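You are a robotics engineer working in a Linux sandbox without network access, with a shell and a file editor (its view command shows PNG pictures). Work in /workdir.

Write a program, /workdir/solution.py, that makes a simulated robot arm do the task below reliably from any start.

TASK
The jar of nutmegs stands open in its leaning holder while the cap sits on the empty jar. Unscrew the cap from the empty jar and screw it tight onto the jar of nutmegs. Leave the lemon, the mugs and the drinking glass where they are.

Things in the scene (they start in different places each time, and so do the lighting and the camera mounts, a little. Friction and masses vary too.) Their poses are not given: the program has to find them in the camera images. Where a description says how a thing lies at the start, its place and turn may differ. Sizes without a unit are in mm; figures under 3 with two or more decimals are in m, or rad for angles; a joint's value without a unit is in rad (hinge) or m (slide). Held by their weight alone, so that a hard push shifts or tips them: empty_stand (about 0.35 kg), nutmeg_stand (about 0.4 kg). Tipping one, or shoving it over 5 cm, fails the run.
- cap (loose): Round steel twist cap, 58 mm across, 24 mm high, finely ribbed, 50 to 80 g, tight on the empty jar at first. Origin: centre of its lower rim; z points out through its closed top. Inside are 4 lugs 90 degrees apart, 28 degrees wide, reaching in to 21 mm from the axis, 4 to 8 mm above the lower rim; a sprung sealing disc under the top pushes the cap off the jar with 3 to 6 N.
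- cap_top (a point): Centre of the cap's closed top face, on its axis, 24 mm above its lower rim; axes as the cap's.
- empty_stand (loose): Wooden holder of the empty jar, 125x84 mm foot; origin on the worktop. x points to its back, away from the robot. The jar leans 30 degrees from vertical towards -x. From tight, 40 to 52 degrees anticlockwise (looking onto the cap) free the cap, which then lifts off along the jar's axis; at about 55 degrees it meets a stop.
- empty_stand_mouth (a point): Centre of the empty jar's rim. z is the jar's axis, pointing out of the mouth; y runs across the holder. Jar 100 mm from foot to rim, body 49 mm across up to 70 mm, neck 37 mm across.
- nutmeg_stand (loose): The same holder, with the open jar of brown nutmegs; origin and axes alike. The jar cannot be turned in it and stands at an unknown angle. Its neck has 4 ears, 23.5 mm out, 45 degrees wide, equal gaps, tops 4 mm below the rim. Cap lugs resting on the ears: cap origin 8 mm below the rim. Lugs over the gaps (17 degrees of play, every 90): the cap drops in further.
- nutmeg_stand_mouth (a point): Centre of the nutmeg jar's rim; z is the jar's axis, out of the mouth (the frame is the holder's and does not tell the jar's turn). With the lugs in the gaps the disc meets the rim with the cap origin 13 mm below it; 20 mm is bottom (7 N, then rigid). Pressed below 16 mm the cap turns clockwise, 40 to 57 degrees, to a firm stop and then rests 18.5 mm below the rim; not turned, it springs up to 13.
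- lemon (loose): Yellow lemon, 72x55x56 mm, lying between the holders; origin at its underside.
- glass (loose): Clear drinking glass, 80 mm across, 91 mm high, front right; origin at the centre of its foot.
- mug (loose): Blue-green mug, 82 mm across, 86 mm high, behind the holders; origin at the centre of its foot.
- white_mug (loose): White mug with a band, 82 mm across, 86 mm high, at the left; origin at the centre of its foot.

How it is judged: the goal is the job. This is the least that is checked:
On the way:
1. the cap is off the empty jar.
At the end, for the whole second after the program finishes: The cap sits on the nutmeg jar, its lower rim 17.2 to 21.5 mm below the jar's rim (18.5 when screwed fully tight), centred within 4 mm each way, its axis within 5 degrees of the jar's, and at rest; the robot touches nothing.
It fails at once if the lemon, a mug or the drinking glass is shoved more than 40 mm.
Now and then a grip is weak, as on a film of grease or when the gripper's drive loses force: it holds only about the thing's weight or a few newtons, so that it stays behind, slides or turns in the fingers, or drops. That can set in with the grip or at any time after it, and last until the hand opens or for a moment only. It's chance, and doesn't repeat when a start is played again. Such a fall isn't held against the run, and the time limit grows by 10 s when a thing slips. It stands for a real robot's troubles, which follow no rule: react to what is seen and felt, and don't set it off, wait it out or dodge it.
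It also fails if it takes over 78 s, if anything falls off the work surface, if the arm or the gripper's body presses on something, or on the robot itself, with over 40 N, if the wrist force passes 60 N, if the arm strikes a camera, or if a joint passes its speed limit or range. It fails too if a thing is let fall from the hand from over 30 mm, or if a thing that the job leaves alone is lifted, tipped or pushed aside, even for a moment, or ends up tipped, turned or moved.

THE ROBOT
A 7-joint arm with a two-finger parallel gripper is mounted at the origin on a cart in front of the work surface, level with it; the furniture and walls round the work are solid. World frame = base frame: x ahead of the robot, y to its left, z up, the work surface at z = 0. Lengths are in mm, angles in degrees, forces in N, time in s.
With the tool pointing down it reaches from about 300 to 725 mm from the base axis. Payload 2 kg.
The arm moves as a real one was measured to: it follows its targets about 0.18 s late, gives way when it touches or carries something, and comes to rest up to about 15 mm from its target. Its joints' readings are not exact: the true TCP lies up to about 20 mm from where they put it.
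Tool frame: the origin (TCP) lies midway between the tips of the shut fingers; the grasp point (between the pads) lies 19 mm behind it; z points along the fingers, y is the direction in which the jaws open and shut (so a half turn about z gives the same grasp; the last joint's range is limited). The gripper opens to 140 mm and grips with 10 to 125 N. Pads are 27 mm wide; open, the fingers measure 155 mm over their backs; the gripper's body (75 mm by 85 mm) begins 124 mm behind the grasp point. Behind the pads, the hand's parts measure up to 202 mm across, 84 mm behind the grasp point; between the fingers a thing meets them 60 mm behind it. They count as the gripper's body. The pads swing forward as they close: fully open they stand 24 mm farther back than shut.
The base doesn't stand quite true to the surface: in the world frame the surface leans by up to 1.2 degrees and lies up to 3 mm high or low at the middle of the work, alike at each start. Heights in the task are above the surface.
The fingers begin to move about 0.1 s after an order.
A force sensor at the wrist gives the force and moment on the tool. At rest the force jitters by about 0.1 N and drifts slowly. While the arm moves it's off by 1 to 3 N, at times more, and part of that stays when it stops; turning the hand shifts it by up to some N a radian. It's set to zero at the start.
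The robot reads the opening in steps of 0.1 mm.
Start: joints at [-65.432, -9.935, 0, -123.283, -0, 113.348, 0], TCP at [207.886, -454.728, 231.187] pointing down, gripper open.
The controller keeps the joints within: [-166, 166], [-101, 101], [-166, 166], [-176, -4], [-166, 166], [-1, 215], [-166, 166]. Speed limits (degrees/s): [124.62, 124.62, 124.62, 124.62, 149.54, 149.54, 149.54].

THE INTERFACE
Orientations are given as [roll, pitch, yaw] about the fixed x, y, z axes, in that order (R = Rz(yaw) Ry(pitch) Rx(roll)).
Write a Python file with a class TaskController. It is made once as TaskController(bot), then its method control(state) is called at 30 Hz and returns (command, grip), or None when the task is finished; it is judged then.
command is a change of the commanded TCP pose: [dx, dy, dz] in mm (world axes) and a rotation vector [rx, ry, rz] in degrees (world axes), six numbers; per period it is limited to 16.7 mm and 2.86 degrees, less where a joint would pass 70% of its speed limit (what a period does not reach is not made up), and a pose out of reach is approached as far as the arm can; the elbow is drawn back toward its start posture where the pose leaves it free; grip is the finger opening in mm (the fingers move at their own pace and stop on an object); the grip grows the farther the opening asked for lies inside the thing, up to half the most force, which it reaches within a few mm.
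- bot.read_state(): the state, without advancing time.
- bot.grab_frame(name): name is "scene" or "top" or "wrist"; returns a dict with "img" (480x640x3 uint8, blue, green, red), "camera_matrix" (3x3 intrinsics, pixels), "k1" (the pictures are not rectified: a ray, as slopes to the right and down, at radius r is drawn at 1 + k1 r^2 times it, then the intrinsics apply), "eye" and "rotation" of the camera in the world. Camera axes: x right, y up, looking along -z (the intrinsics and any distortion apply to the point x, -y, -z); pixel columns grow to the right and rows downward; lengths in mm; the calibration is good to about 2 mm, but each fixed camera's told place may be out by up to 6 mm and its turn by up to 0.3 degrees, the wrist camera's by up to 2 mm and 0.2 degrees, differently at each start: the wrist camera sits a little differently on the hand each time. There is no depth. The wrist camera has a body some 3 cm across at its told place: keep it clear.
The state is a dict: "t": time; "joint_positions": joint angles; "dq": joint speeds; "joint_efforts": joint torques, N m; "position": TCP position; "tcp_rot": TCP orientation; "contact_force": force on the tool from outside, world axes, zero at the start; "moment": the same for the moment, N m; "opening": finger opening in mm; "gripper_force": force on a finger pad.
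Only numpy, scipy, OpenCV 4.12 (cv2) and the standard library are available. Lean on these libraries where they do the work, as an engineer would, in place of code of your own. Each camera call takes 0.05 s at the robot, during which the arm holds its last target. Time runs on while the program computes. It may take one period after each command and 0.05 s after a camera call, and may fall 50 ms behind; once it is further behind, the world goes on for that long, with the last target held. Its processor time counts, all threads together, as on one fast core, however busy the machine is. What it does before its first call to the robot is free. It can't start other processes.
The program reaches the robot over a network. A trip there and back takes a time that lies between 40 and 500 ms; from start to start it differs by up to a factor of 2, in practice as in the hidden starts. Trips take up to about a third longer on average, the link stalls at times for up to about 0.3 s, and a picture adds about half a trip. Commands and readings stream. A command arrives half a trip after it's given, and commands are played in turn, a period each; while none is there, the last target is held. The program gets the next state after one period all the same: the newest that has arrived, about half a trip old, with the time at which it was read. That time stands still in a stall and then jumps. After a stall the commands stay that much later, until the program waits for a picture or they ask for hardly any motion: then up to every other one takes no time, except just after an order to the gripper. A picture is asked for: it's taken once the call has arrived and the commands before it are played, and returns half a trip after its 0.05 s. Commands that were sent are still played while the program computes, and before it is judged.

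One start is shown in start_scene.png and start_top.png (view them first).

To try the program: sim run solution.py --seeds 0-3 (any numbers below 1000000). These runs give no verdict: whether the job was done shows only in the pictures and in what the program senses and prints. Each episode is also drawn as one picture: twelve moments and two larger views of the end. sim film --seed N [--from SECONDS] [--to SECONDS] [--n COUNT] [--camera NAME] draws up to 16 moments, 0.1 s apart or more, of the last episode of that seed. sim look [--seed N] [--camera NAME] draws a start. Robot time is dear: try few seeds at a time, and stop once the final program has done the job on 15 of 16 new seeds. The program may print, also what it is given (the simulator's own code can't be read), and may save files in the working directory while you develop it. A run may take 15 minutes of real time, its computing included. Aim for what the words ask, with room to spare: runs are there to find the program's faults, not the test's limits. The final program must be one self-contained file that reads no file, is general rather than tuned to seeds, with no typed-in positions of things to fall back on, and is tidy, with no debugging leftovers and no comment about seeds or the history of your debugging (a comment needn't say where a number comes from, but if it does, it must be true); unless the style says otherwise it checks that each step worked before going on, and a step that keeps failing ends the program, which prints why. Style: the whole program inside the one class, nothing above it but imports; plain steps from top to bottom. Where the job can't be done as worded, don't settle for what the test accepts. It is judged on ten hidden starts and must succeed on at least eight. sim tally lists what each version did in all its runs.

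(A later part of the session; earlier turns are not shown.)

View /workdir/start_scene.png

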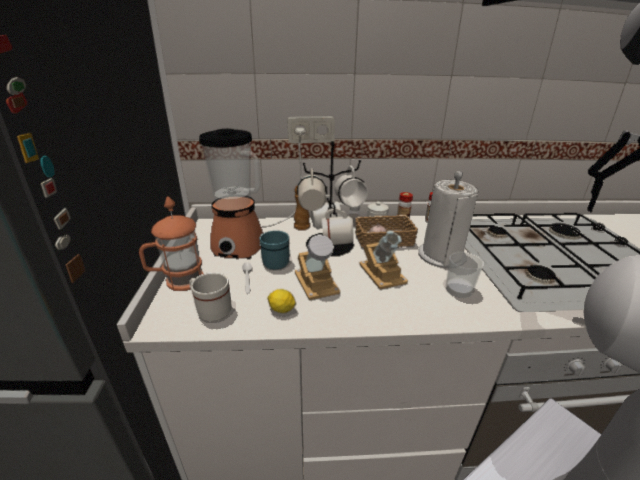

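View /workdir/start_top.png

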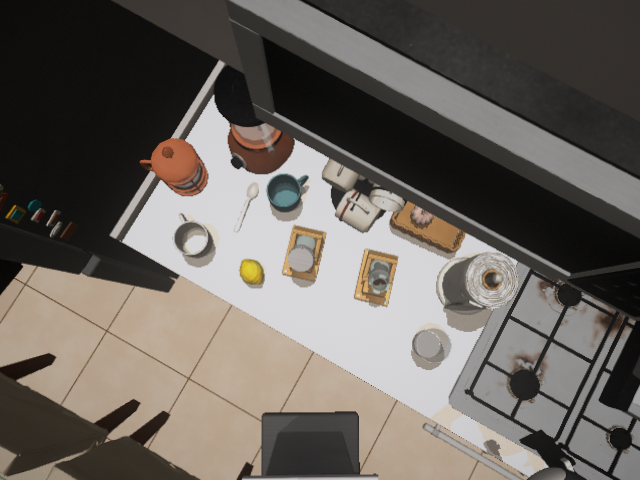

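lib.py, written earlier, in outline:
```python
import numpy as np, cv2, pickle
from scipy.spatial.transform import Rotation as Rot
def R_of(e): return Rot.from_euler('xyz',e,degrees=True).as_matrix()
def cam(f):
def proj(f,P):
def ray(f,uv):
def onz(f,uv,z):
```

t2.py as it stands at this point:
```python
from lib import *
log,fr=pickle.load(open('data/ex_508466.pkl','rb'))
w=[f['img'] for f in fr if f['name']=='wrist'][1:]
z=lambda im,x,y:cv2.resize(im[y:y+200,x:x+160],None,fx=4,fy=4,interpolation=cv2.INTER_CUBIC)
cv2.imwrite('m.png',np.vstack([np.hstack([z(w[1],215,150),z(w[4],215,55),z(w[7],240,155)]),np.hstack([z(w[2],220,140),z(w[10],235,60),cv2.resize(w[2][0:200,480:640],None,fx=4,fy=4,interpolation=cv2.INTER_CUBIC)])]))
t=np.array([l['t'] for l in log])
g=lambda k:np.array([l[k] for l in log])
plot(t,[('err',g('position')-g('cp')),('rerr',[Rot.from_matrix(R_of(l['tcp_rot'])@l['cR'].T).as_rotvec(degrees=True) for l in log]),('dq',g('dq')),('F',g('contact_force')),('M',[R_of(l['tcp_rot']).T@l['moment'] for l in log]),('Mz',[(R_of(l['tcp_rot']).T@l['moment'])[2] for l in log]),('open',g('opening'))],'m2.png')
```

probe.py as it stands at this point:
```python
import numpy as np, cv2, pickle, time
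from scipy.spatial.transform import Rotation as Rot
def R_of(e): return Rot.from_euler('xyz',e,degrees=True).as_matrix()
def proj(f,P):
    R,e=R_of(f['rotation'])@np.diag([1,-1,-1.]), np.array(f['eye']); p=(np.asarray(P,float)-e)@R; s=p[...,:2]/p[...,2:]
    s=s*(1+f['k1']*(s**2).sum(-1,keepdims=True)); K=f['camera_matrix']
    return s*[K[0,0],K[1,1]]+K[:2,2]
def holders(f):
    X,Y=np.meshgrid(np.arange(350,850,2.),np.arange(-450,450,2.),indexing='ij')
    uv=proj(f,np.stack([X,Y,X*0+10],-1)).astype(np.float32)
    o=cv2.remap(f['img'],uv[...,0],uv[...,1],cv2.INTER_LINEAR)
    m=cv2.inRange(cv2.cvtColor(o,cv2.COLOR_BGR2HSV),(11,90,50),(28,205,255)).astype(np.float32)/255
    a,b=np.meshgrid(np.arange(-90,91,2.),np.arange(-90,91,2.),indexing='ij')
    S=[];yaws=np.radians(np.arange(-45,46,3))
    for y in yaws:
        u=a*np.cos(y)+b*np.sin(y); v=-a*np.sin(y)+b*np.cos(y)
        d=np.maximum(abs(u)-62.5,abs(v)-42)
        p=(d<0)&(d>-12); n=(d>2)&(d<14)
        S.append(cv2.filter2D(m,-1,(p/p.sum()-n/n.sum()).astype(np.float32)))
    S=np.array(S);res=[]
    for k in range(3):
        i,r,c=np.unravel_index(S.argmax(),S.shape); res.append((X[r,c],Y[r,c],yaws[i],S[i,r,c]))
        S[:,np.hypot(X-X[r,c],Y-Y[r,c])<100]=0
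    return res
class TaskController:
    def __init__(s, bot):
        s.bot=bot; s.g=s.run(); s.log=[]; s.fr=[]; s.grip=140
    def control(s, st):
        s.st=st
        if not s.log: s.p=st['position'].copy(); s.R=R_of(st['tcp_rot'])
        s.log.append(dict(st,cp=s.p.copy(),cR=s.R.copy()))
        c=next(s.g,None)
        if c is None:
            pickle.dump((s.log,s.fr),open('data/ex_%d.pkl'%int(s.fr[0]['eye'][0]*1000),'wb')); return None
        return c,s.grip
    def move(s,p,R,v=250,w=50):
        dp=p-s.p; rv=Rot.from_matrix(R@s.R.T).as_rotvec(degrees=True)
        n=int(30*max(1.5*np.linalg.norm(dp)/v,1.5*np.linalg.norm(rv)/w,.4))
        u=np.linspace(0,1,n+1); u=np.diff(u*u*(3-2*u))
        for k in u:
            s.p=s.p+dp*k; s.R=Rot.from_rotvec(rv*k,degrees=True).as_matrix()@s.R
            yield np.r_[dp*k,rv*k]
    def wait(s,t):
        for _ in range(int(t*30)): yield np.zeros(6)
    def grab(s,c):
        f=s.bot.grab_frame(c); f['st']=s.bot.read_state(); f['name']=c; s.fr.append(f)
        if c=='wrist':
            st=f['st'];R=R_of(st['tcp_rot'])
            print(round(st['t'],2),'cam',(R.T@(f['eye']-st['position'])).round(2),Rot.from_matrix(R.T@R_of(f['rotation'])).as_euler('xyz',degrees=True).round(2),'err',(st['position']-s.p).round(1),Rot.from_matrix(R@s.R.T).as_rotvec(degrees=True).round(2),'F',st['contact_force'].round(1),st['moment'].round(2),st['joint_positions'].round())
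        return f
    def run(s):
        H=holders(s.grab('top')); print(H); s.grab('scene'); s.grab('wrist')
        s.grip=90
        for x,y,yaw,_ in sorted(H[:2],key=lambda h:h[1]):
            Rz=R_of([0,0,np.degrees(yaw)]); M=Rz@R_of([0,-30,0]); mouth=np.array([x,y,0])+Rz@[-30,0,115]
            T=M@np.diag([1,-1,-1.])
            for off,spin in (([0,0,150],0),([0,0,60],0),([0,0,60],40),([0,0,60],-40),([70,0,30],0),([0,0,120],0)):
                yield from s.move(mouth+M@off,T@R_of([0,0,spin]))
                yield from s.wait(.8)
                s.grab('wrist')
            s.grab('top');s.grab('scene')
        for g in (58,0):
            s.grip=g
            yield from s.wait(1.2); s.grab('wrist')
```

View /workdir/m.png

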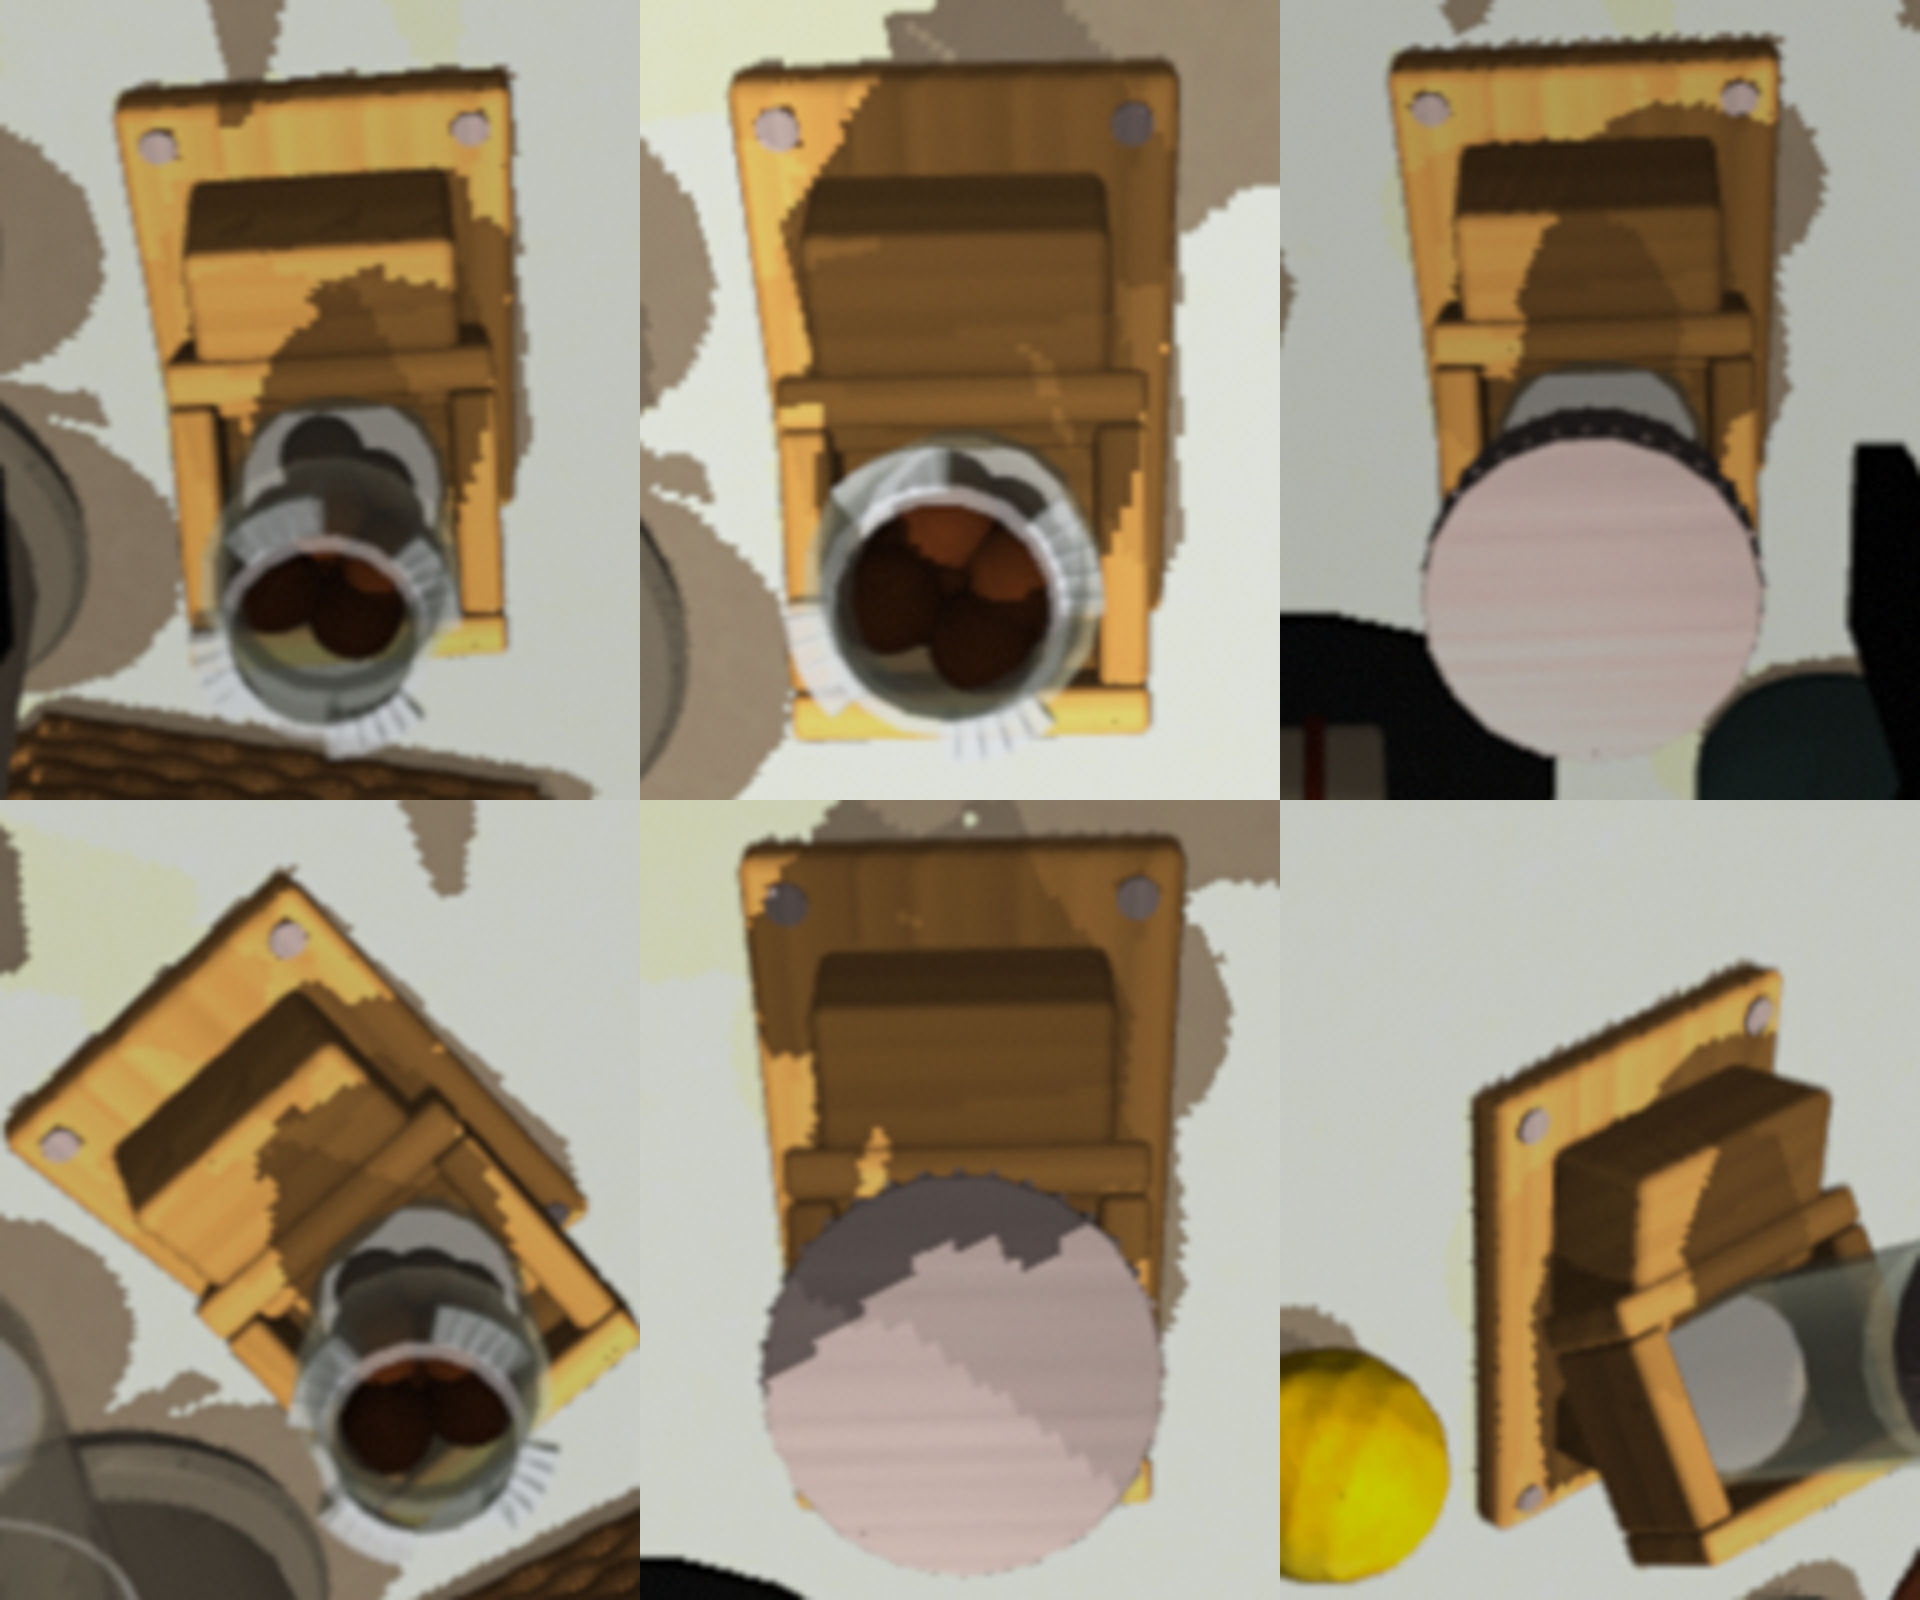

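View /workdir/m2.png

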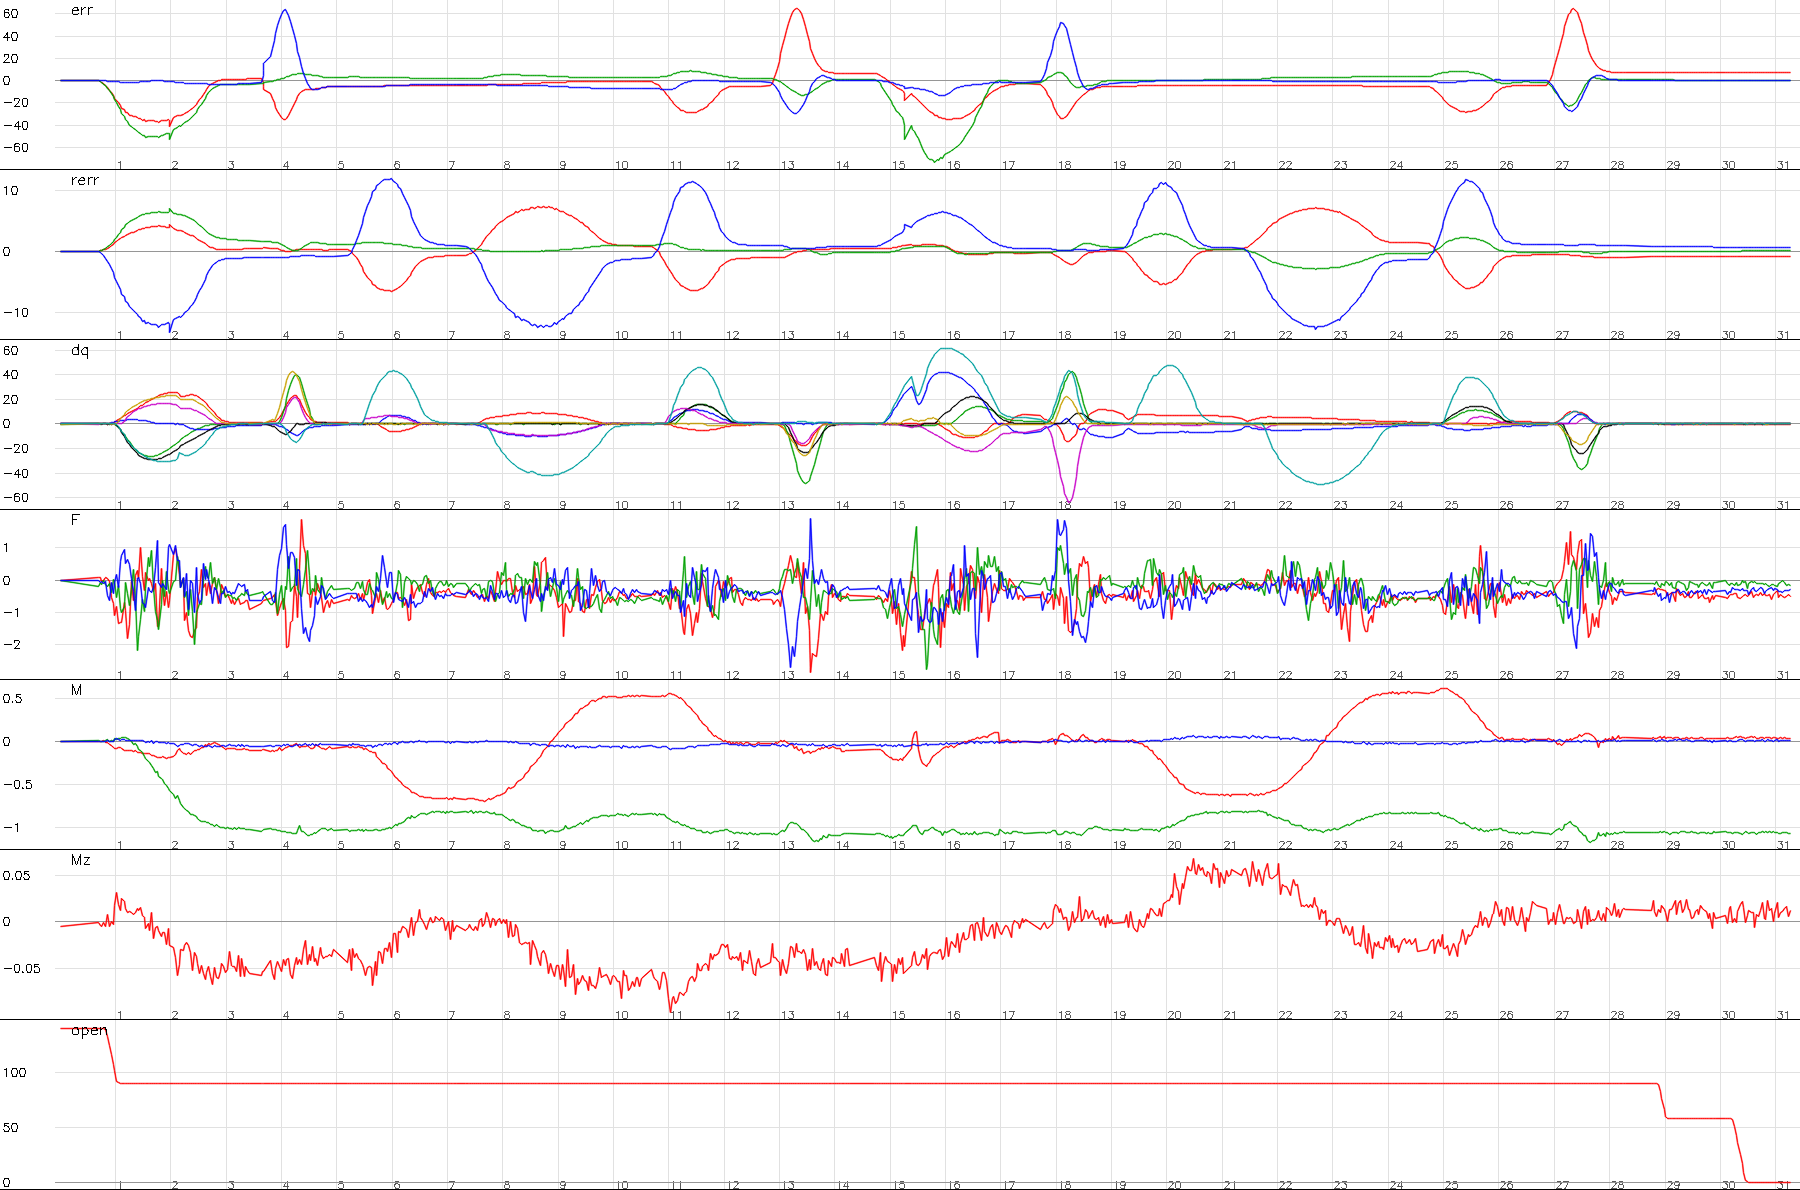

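```bash
cd /workdir; cat > t3.py <<'E'
from lib import *
log,fr=pickle.load(open('data/ex_508466.pkl','rb'))
w=[f for f in fr if f['name']=='wrist'][1:]
V={1:(215,150,0,0),4:(215,55,640,0),2:(220,140,0,800)}
P={'sR':{1:(158,147),4:(777,130),2:(60,1145)},'sL':{1:(470,128),4:(1132,123),2:(288,938)},
'fR':{1:(117,110),4:(730,85),2:(8,1135)},'fL':{1:(510,88),4:(1180,75),2:(288,885)},
'bR':{1:(185,255),4:(803,235),2:(137,1215)},'bL':{1:(453,238),4:(1108,230),2:(330,1045)},
'wR':{1:(167,370),4:(778,380),2:(195,1305)},'wL':{1:(490,345),4:(1146,372),2:(437,1100)},
'kL':{1:(507,652),4:(1150,730),2:(642,1340)},'rim':{1:(323,628),4:(945,603),2:(422,1437)}}
X={}
for k,d in P.items():
    A=np.zeros((3,3));b=np.zeros(3);obs=[]
    for v,(x,y) in d.items():
        o=V[v];uv=[o[0]+(x-o[2]+.5)/4-.5,o[1]+(y-o[3]+.5)/4-.5];r=ray(w[v],[uv])[0];r/=np.linalg.norm(r)
        M=np.eye(3)-np.outer(r,r);A+=M;b+=M@w[v]['eye'];obs.append((v,uv))
    X[k]=np.linalg.solve(A,b);print(k,X[k].round(1),[ (proj(w[v],X[k])-uv).round(1) for v,uv in obs])
ey=X['sL']-X['sR'];ey[2]=0;ey/=np.linalg.norm(ey);R=np.c_[np.cross(ey,[0,0,1]),ey,[0,0,1]]
o=(X['fL']+X['fR'])/2+R@[62.5,0,-10]
print(o,np.degrees(np.arctan2(R[1,0],R[0,0])))
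for k in X: print(k,((X[k]-o)@R).round(1))
E
python3 t3.py
```

```text
sR [ 492.4 -273.1   24.3] [array([-0.7, -0.1]), array([1.2, 0.3]), array([-0.3,  0.1])]
sL [ 498.9 -206.9   19.1] [array([-0.6, -0.3]), array([1.3, 0.5]), array([-0.5,  0.3])]
fR [ 486.1 -281.4   17.1] [array([-0.7, -0.8]), array([1.8, 0.4]), array([-0.3,  1. ])]
fL [ 489.9 -197.8   19.7] [array([-0.9, -0. ]), array([1., 0.]), array([ 0.1, -0. ])]
bR [ 501.2 -265.9   51.5] [array([-0.4,  0. ]), array([1.4, 0.8]), array([-1.,  0.])]
bL [ 505.2 -211.9   49.7] [array([-1. ,  0.4]), array([1.3, 0.5]), array([-0.7, -0.6])]
wR [ 527.5 -275.3   54.8] [array([-0.4, -1.1]), array([1.5, 0.2]), array([-0.1,  1.4])]
wL [ 534.8 -206.9   49.1] [array([-0.6, -0.2]), array([1.2, 0.6]), array([-0.6,  0.1])]
kL [ 590.1 -209.9   88.8] [array([-0.9,  0.1]), array([1.1, 0.3]), array([-0.3, -0.2])]
rim [ 520.5 -236.6  135.3] [array([-0.5, -0.1]), array([1.6, 1.1]), array([-1.2, -0. ])]
[ 550.18509435 -245.69591996    8.40410481] -5.595246628816653
sR [-54.8 -32.9  15.9]
sL [-54.8  33.6  10.7]
fR [-60.3 -41.8   8.7]
fL [-64.7  41.8  11.3]
bR [-46.8 -24.8  43. ]
bL [-48.   29.3  41.3]
wR [-19.7 -31.6  46.4]
wL [-19.1  37.1  40.7]
kL [36.3 39.5 80.4]
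rim [-30.4   6.2 126.9]
```

```bash
cd /workdir; python3 - <<'E'
s=open('probe.py').read()
s=s[:s.index('class TaskController')]+'''
class TaskController:
    def __init__(s, bot):
        s.bot=bot; s.g=s.run(); s.log=[]; s.fr=[]; s.grip=140; s.b=np.zeros(6); s.ki=0; s.dith=0; s.hist=[]
    def control(s, st):
        s.st=st; p=st['position']; R=R_of(st['tcp_rot'])
        if not s.log:
            s.p=p.copy(); s.R=R.copy(); s.cp=p.copy(); s.cR=R.copy(); s.ep=p.copy(); s.eR=R.copy()
        if next(s.g,0) is not None:
            pickle.dump((s.log,s.fr),open('data/ex_%d.pkl'%int(s.fr[0]['eye'][0]*1000),'wb')); return None
        s.hist=(s.hist+[(s.p.copy(),s.R.copy())])[-5:]
        hp,hR=s.hist[0]
        s.ep=s.ep+.22*(hp-s.ep); s.eR=Rot.from_rotvec(.22*Rot.from_matrix(hR@s.eR.T).as_rotvec()).as_matrix()@s.eR
        e=np.r_[s.ep-p,Rot.from_matrix(s.eR@R.T).as_rotvec(degrees=True)]
        s.b+=s.ki/30*np.clip(e,-np.repeat([5,1],3),np.repeat([5,1],3))
        n=len(s.log)
        d=s.dith*np.r_[np.sin(n*2*np.pi/6),np.cos(n*2*np.pi/6),np.sin(n*2*np.pi/5),0,0,0]
        b=s.b+d
        cp=s.p+b[:3]; cR=Rot.from_rotvec(b[3:],degrees=True).as_matrix()@s.R
        c=np.r_[cp-s.cp,Rot.from_matrix(cR@s.cR.T).as_rotvec(degrees=True)]
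        s.cp,s.cR=cp,cR
        s.log.append(dict(st,cp=cp,cR=cR,rp=s.p.copy(),rR=s.R.copy(),e=e,b=s.b.copy(),ki=s.ki))
        return c,s.grip
    def move(s,p,R,v=250,w=50):
        dp=p-s.p; rv=Rot.from_matrix(R@s.R.T).as_rotvec(degrees=True)
        n=int(30*max(1.5*np.linalg.norm(dp)/v,1.5*np.linalg.norm(rv)/w,.4))
        u=np.linspace(0,1,n+1); u=np.diff(u*u*(3-2*u))
        for k in u:
            s.p=s.p+dp*k; s.R=Rot.from_rotvec(rv*k,degrees=True).as_matrix()@s.R
            yield
    def wait(s,t):
        for _ in range(int(t*30)): yield
    def grab(s,c):
        f=s.bot.grab_frame(c); f['st']=s.bot.read_state(); f['name']=c; s.fr.append(f)
        return f
    def run(s):
        H=holders(s.grab('top')); print(H); s.grab('scene')
        s.grip=90
        for i,(x,y,yaw,_) in enumerate(sorted(H[:2],key=lambda h:h[1])):
            Rz=R_of([0,0,np.degrees(yaw)]); M=Rz@R_of([0,-30,0]); mouth=np.array([x,y,0])+Rz@[-30,0,118]
            T=M@np.diag([1,-1,-1.])
            s.ki=0; s.b*=0
            yield from s.move(mouth+M@[50,0,50],T); yield from s.wait(.5); s.grab('wrist')
            s.ki=(3,5)[i]
            for off,spin,v,w in (([0,0,70],0,100,30),([0,0,35],0,25,30),([0,0,35],45,25,35),([0,0,35],-30,25,60)):
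                yield from s.move(mouth+M@off,T@R_of([0,0,spin]),v,w)
                yield from s.wait(1.8 if v>50 else .8)
                s.grab('wrist')
            s.ki=0
            yield from s.move(mouth+[-20,90*(1-2*i),70],Rz@np.diag([1,-1,-1.]),250,70); yield from s.wait(.5); s.grab('wrist')
'''
open('probe.py','w').write(s)
E
sim run probe.py --seeds 1; ls data
```

```text
seed 1: ran (34.18 s, 0.36 s of it while the program computed)
  peaks (forces smoothed over 0.04 s; joint_speed as a share of its limit): {'wrist_N': 1.81, 'joint_speed': 0.69}
  printed:
    [(np.float64(606.0), np.float64(-90.0), np.float64(0.20943951023931956), np.float32(0.9271583)), (np.float64(594.0), np.float64(170.0), np.float64(-0.05235987755982989), np.float32(0.7198701)), (np.float64(544.0), np.float64(444.0), np.float64(-0.3665191429188092), np.float32(0.4573609))]
seed 1 drawn, picture: /workdir/pics/film_3_1.png
1 run
ex_508466.pkl
ex_531742.pkl
start_531984.pkl
```

```bash
cd /workdir; cat > t2.py <<'E'
from lib import *
import sys
log,fr=pickle.load(open(sys.argv[1],'rb'))
w=[f['img'] for f in fr if f['name']=='wrist']
cv2.imwrite('m.png',np.vstack([np.hstack(w[i:i+3]) for i in range(0,12,3)]))
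t=np.array([l['t'] for l in log])
g=lambda k:np.array([l[k] for l in log])
e=np.array([l['e'][:3]@l['rR'] for l in log]);er=np.array([l['e'][3:]@l['rR'] for l in log])
plot(t,[('err',np.clip(e,-5,5)),('rerr',np.clip(er,-2,2)),('b',g('b')[:,:3]),('b',g('b')[:,3:]),('dq',np.clip(g('dq'),-10,10)),('q',g('joint_positions')),('F',g('contact_force'))],'m2.png',h=200)
E
python3 t2.py data/ex_531742.pkl
```

View /workdir/m.png

View /workdir/m2.png

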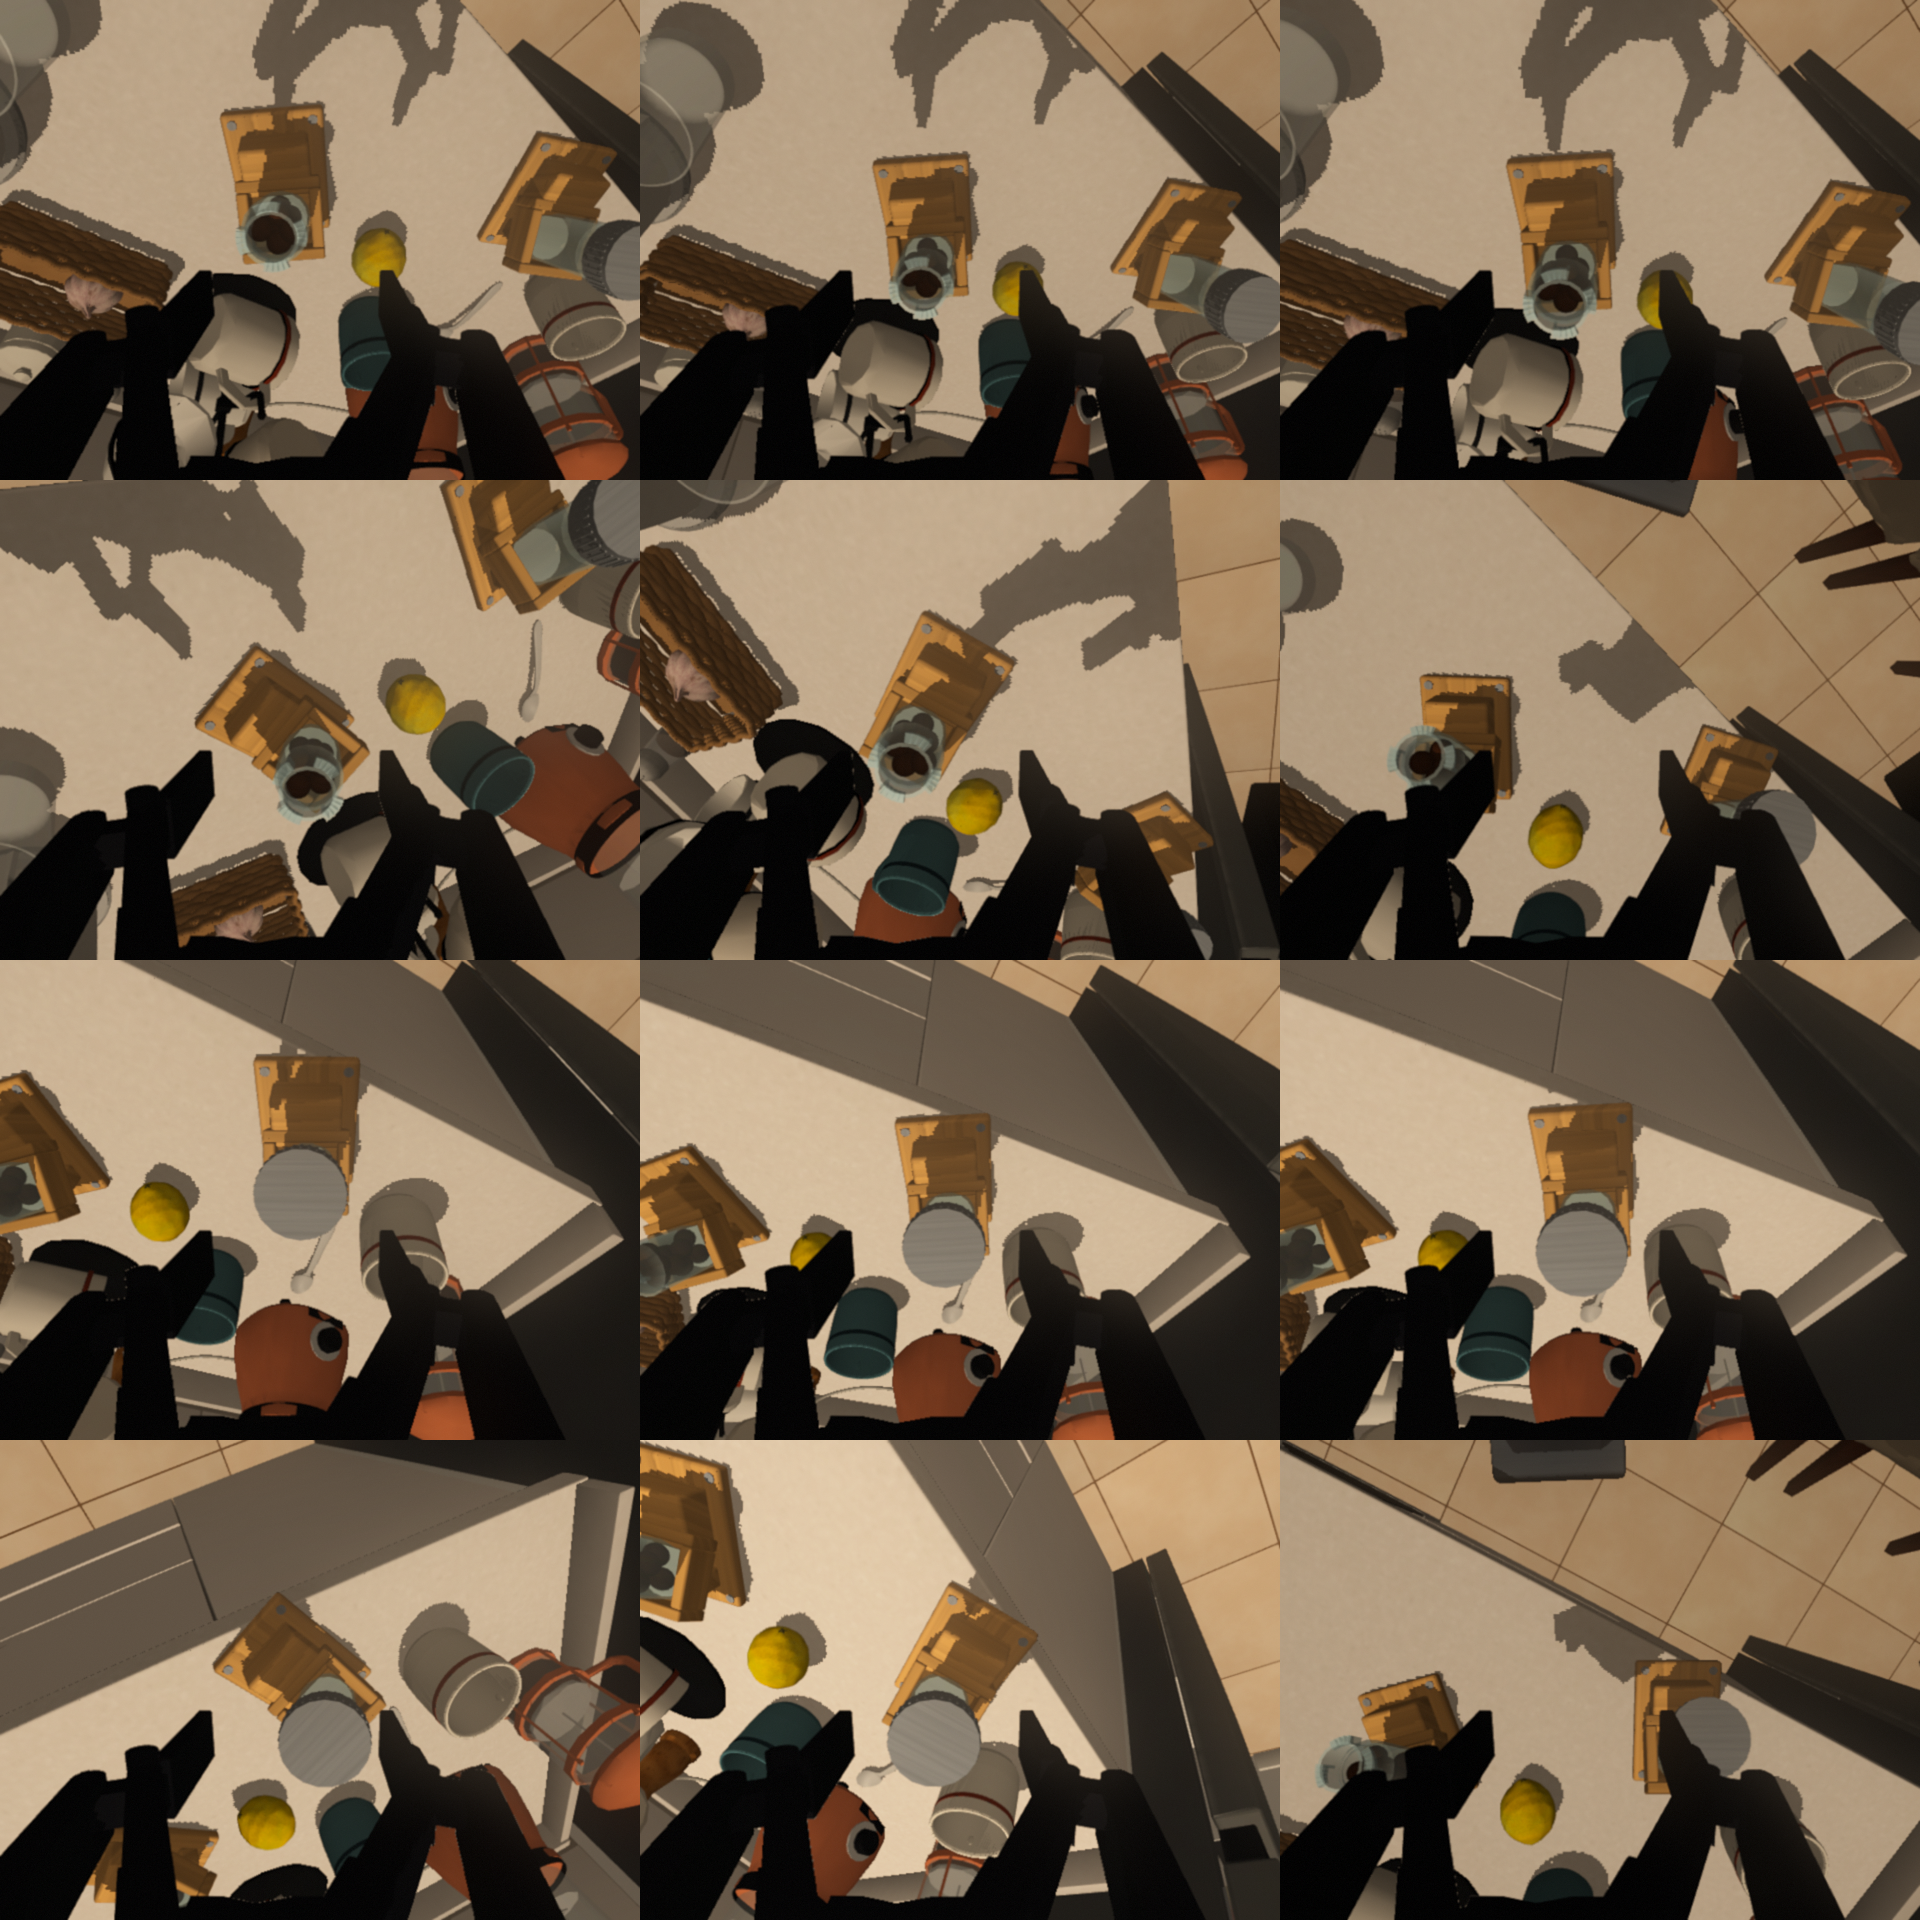

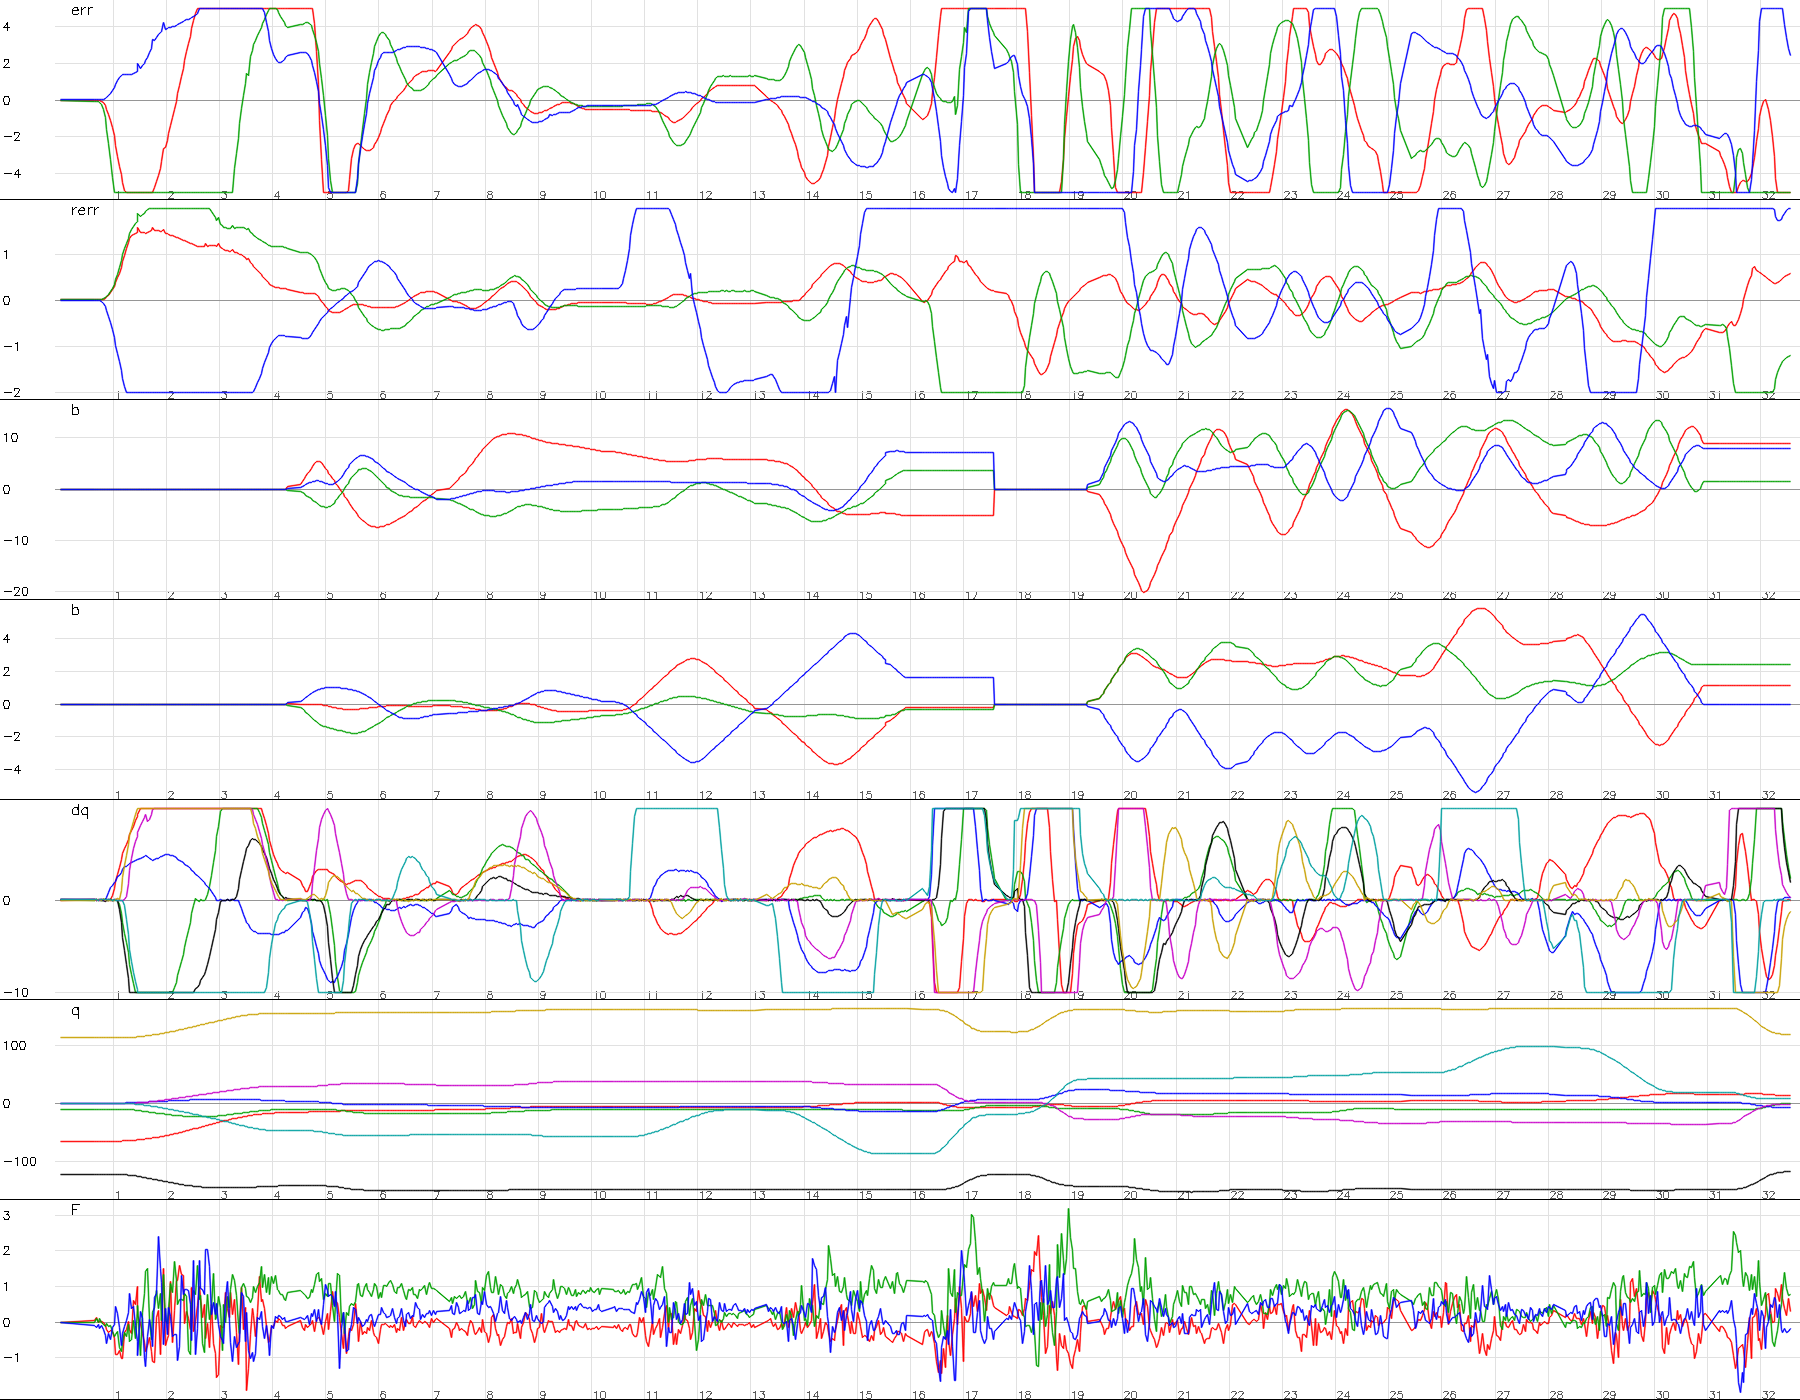

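```bash
cd /workdir; cat >> lib.py <<'E'
DH=[(0,333,0),(0,0,-90),(0,316,90),(82.5,0,90),(-82.5,384,-90),(0,0,90),(88,0,90)]
def fk(q,L=107+245.,jac=False):
    T=np.eye(4);Z=[];O=[]
    for (a,d,al),t in zip(DH,np.radians(q)):
        ca,sa=np.cos(np.radians(al)),np.sin(np.radians(al));c,s=np.cos(t),np.sin(t)
        T=T@np.array([[c,-s,0,a],[s*ca,c*ca,-sa,-d*sa],[s*sa,c*sa,ca,d*ca],[0,0,0,1]]);Z.append(T[:3,2]);O.append(T[:3,3])
    p=T[:3,3]+L*T[:3,2]
    if not jac: return p,T[:3,:3]
    Z=np.array(Z);return p,T[:3,:3],np.vstack([np.cross(Z,p-np.array(O)).T,Z.T])
E
cat > t4.py <<'E'
from lib import *
for fn in ('data/ex_508466.pkl','data/ex_531742.pkl'):
    log,fr=pickle.load(open(fn,'rb'))
    for l in log[::200]:
        p,R=fk(l['joint_positions'],0); print((R.T@(l['position']-p)).round(2),Rot.from_matrix(R.T@R_of(l['tcp_rot'])).as_rotvec(degrees=True).round(2))
    print([round(f['st']['t'],3) for f in fr[:3]],np.diff([l['t'] for l in log])[:60].round(3))
log,fr=pickle.load(open('data/ex_531742.pkl','rb'))
log=log[130:480]
t=np.array([l['t'] for l in log]);g=lambda k:np.array([l[k] for l in log])
plot(t,[('tau,dq %d'%i,np.c_[g('joint_efforts')[:,i]-g('joint_efforts')[:,i].mean(),np.clip(g('dq')[:,i],-10,10)/10]) for i in range(7)],'m2.png')
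E
python3 t4.py
```

View /workdir/m2.png

```text
[  0.    -0.   350.87] [ 0. -0. -0.]
[ -0.    -0.   350.87] [ 0. -0. -0.]
[  0.    -0.   350.87] [ 0.  0. -0.]
[ -0.    -0.   350.87] [ 0. -0.  0.]
[  0.    -0.   350.87] [ 0. -0.  0.]
[0.108, 0.525, 0.65] [0.692 0.033 0.033 0.033 0.033 0.033 0.033 0.033 0.033 0.025 0.042 0.033
 0.033 0.025 0.042 0.025 0.042 0.025 0.042 0.033 0.033 0.033 0.033 0.033
 0.025 0.042 0.025 0.042 0.033 0.033 0.033 0.033 0.033 0.025 0.042 0.033
 0.033 0.033 0.033 0.025 0.    0.075 0.033 0.033 0.033 0.025 0.042 0.033
 0.033 0.033 0.033 0.033 0.033 0.033 0.033 0.033 0.033 0.033 0.033 0.025]
[ -0.    -0.   350.87] [ 0.  0. -0.]
[  0.    -0.   350.87] [0. 0. 0.]
[  0.    -0.   350.87] [0. 0. 0.]
[ -0.    -0.   350.87] [ 0. -0.  0.]
[ -0.    -0.   350.87] [ 0. -0.  0.]
[0.133, 0.617, 4.492] [0.65  0.033 0.033 0.033 0.033 0.033 0.033 0.033 0.033 0.033 0.033 0.033
 0.033 0.033 0.033 0.033 0.033 0.033 0.033 0.033 0.033 0.033 0.033 0.033
 0.033 0.017 0.05  0.033 0.033 0.033 0.033 0.033 0.033 0.025 0.042 0.033
 0.033 0.033 0.033 0.025 0.042 0.033 0.033 0.033 0.033 0.033 0.033 0.033
 0.033 0.033 0.033 0.033 0.033 0.033 0.033 0.033 0.033 0.033 0.033 0.033]
```

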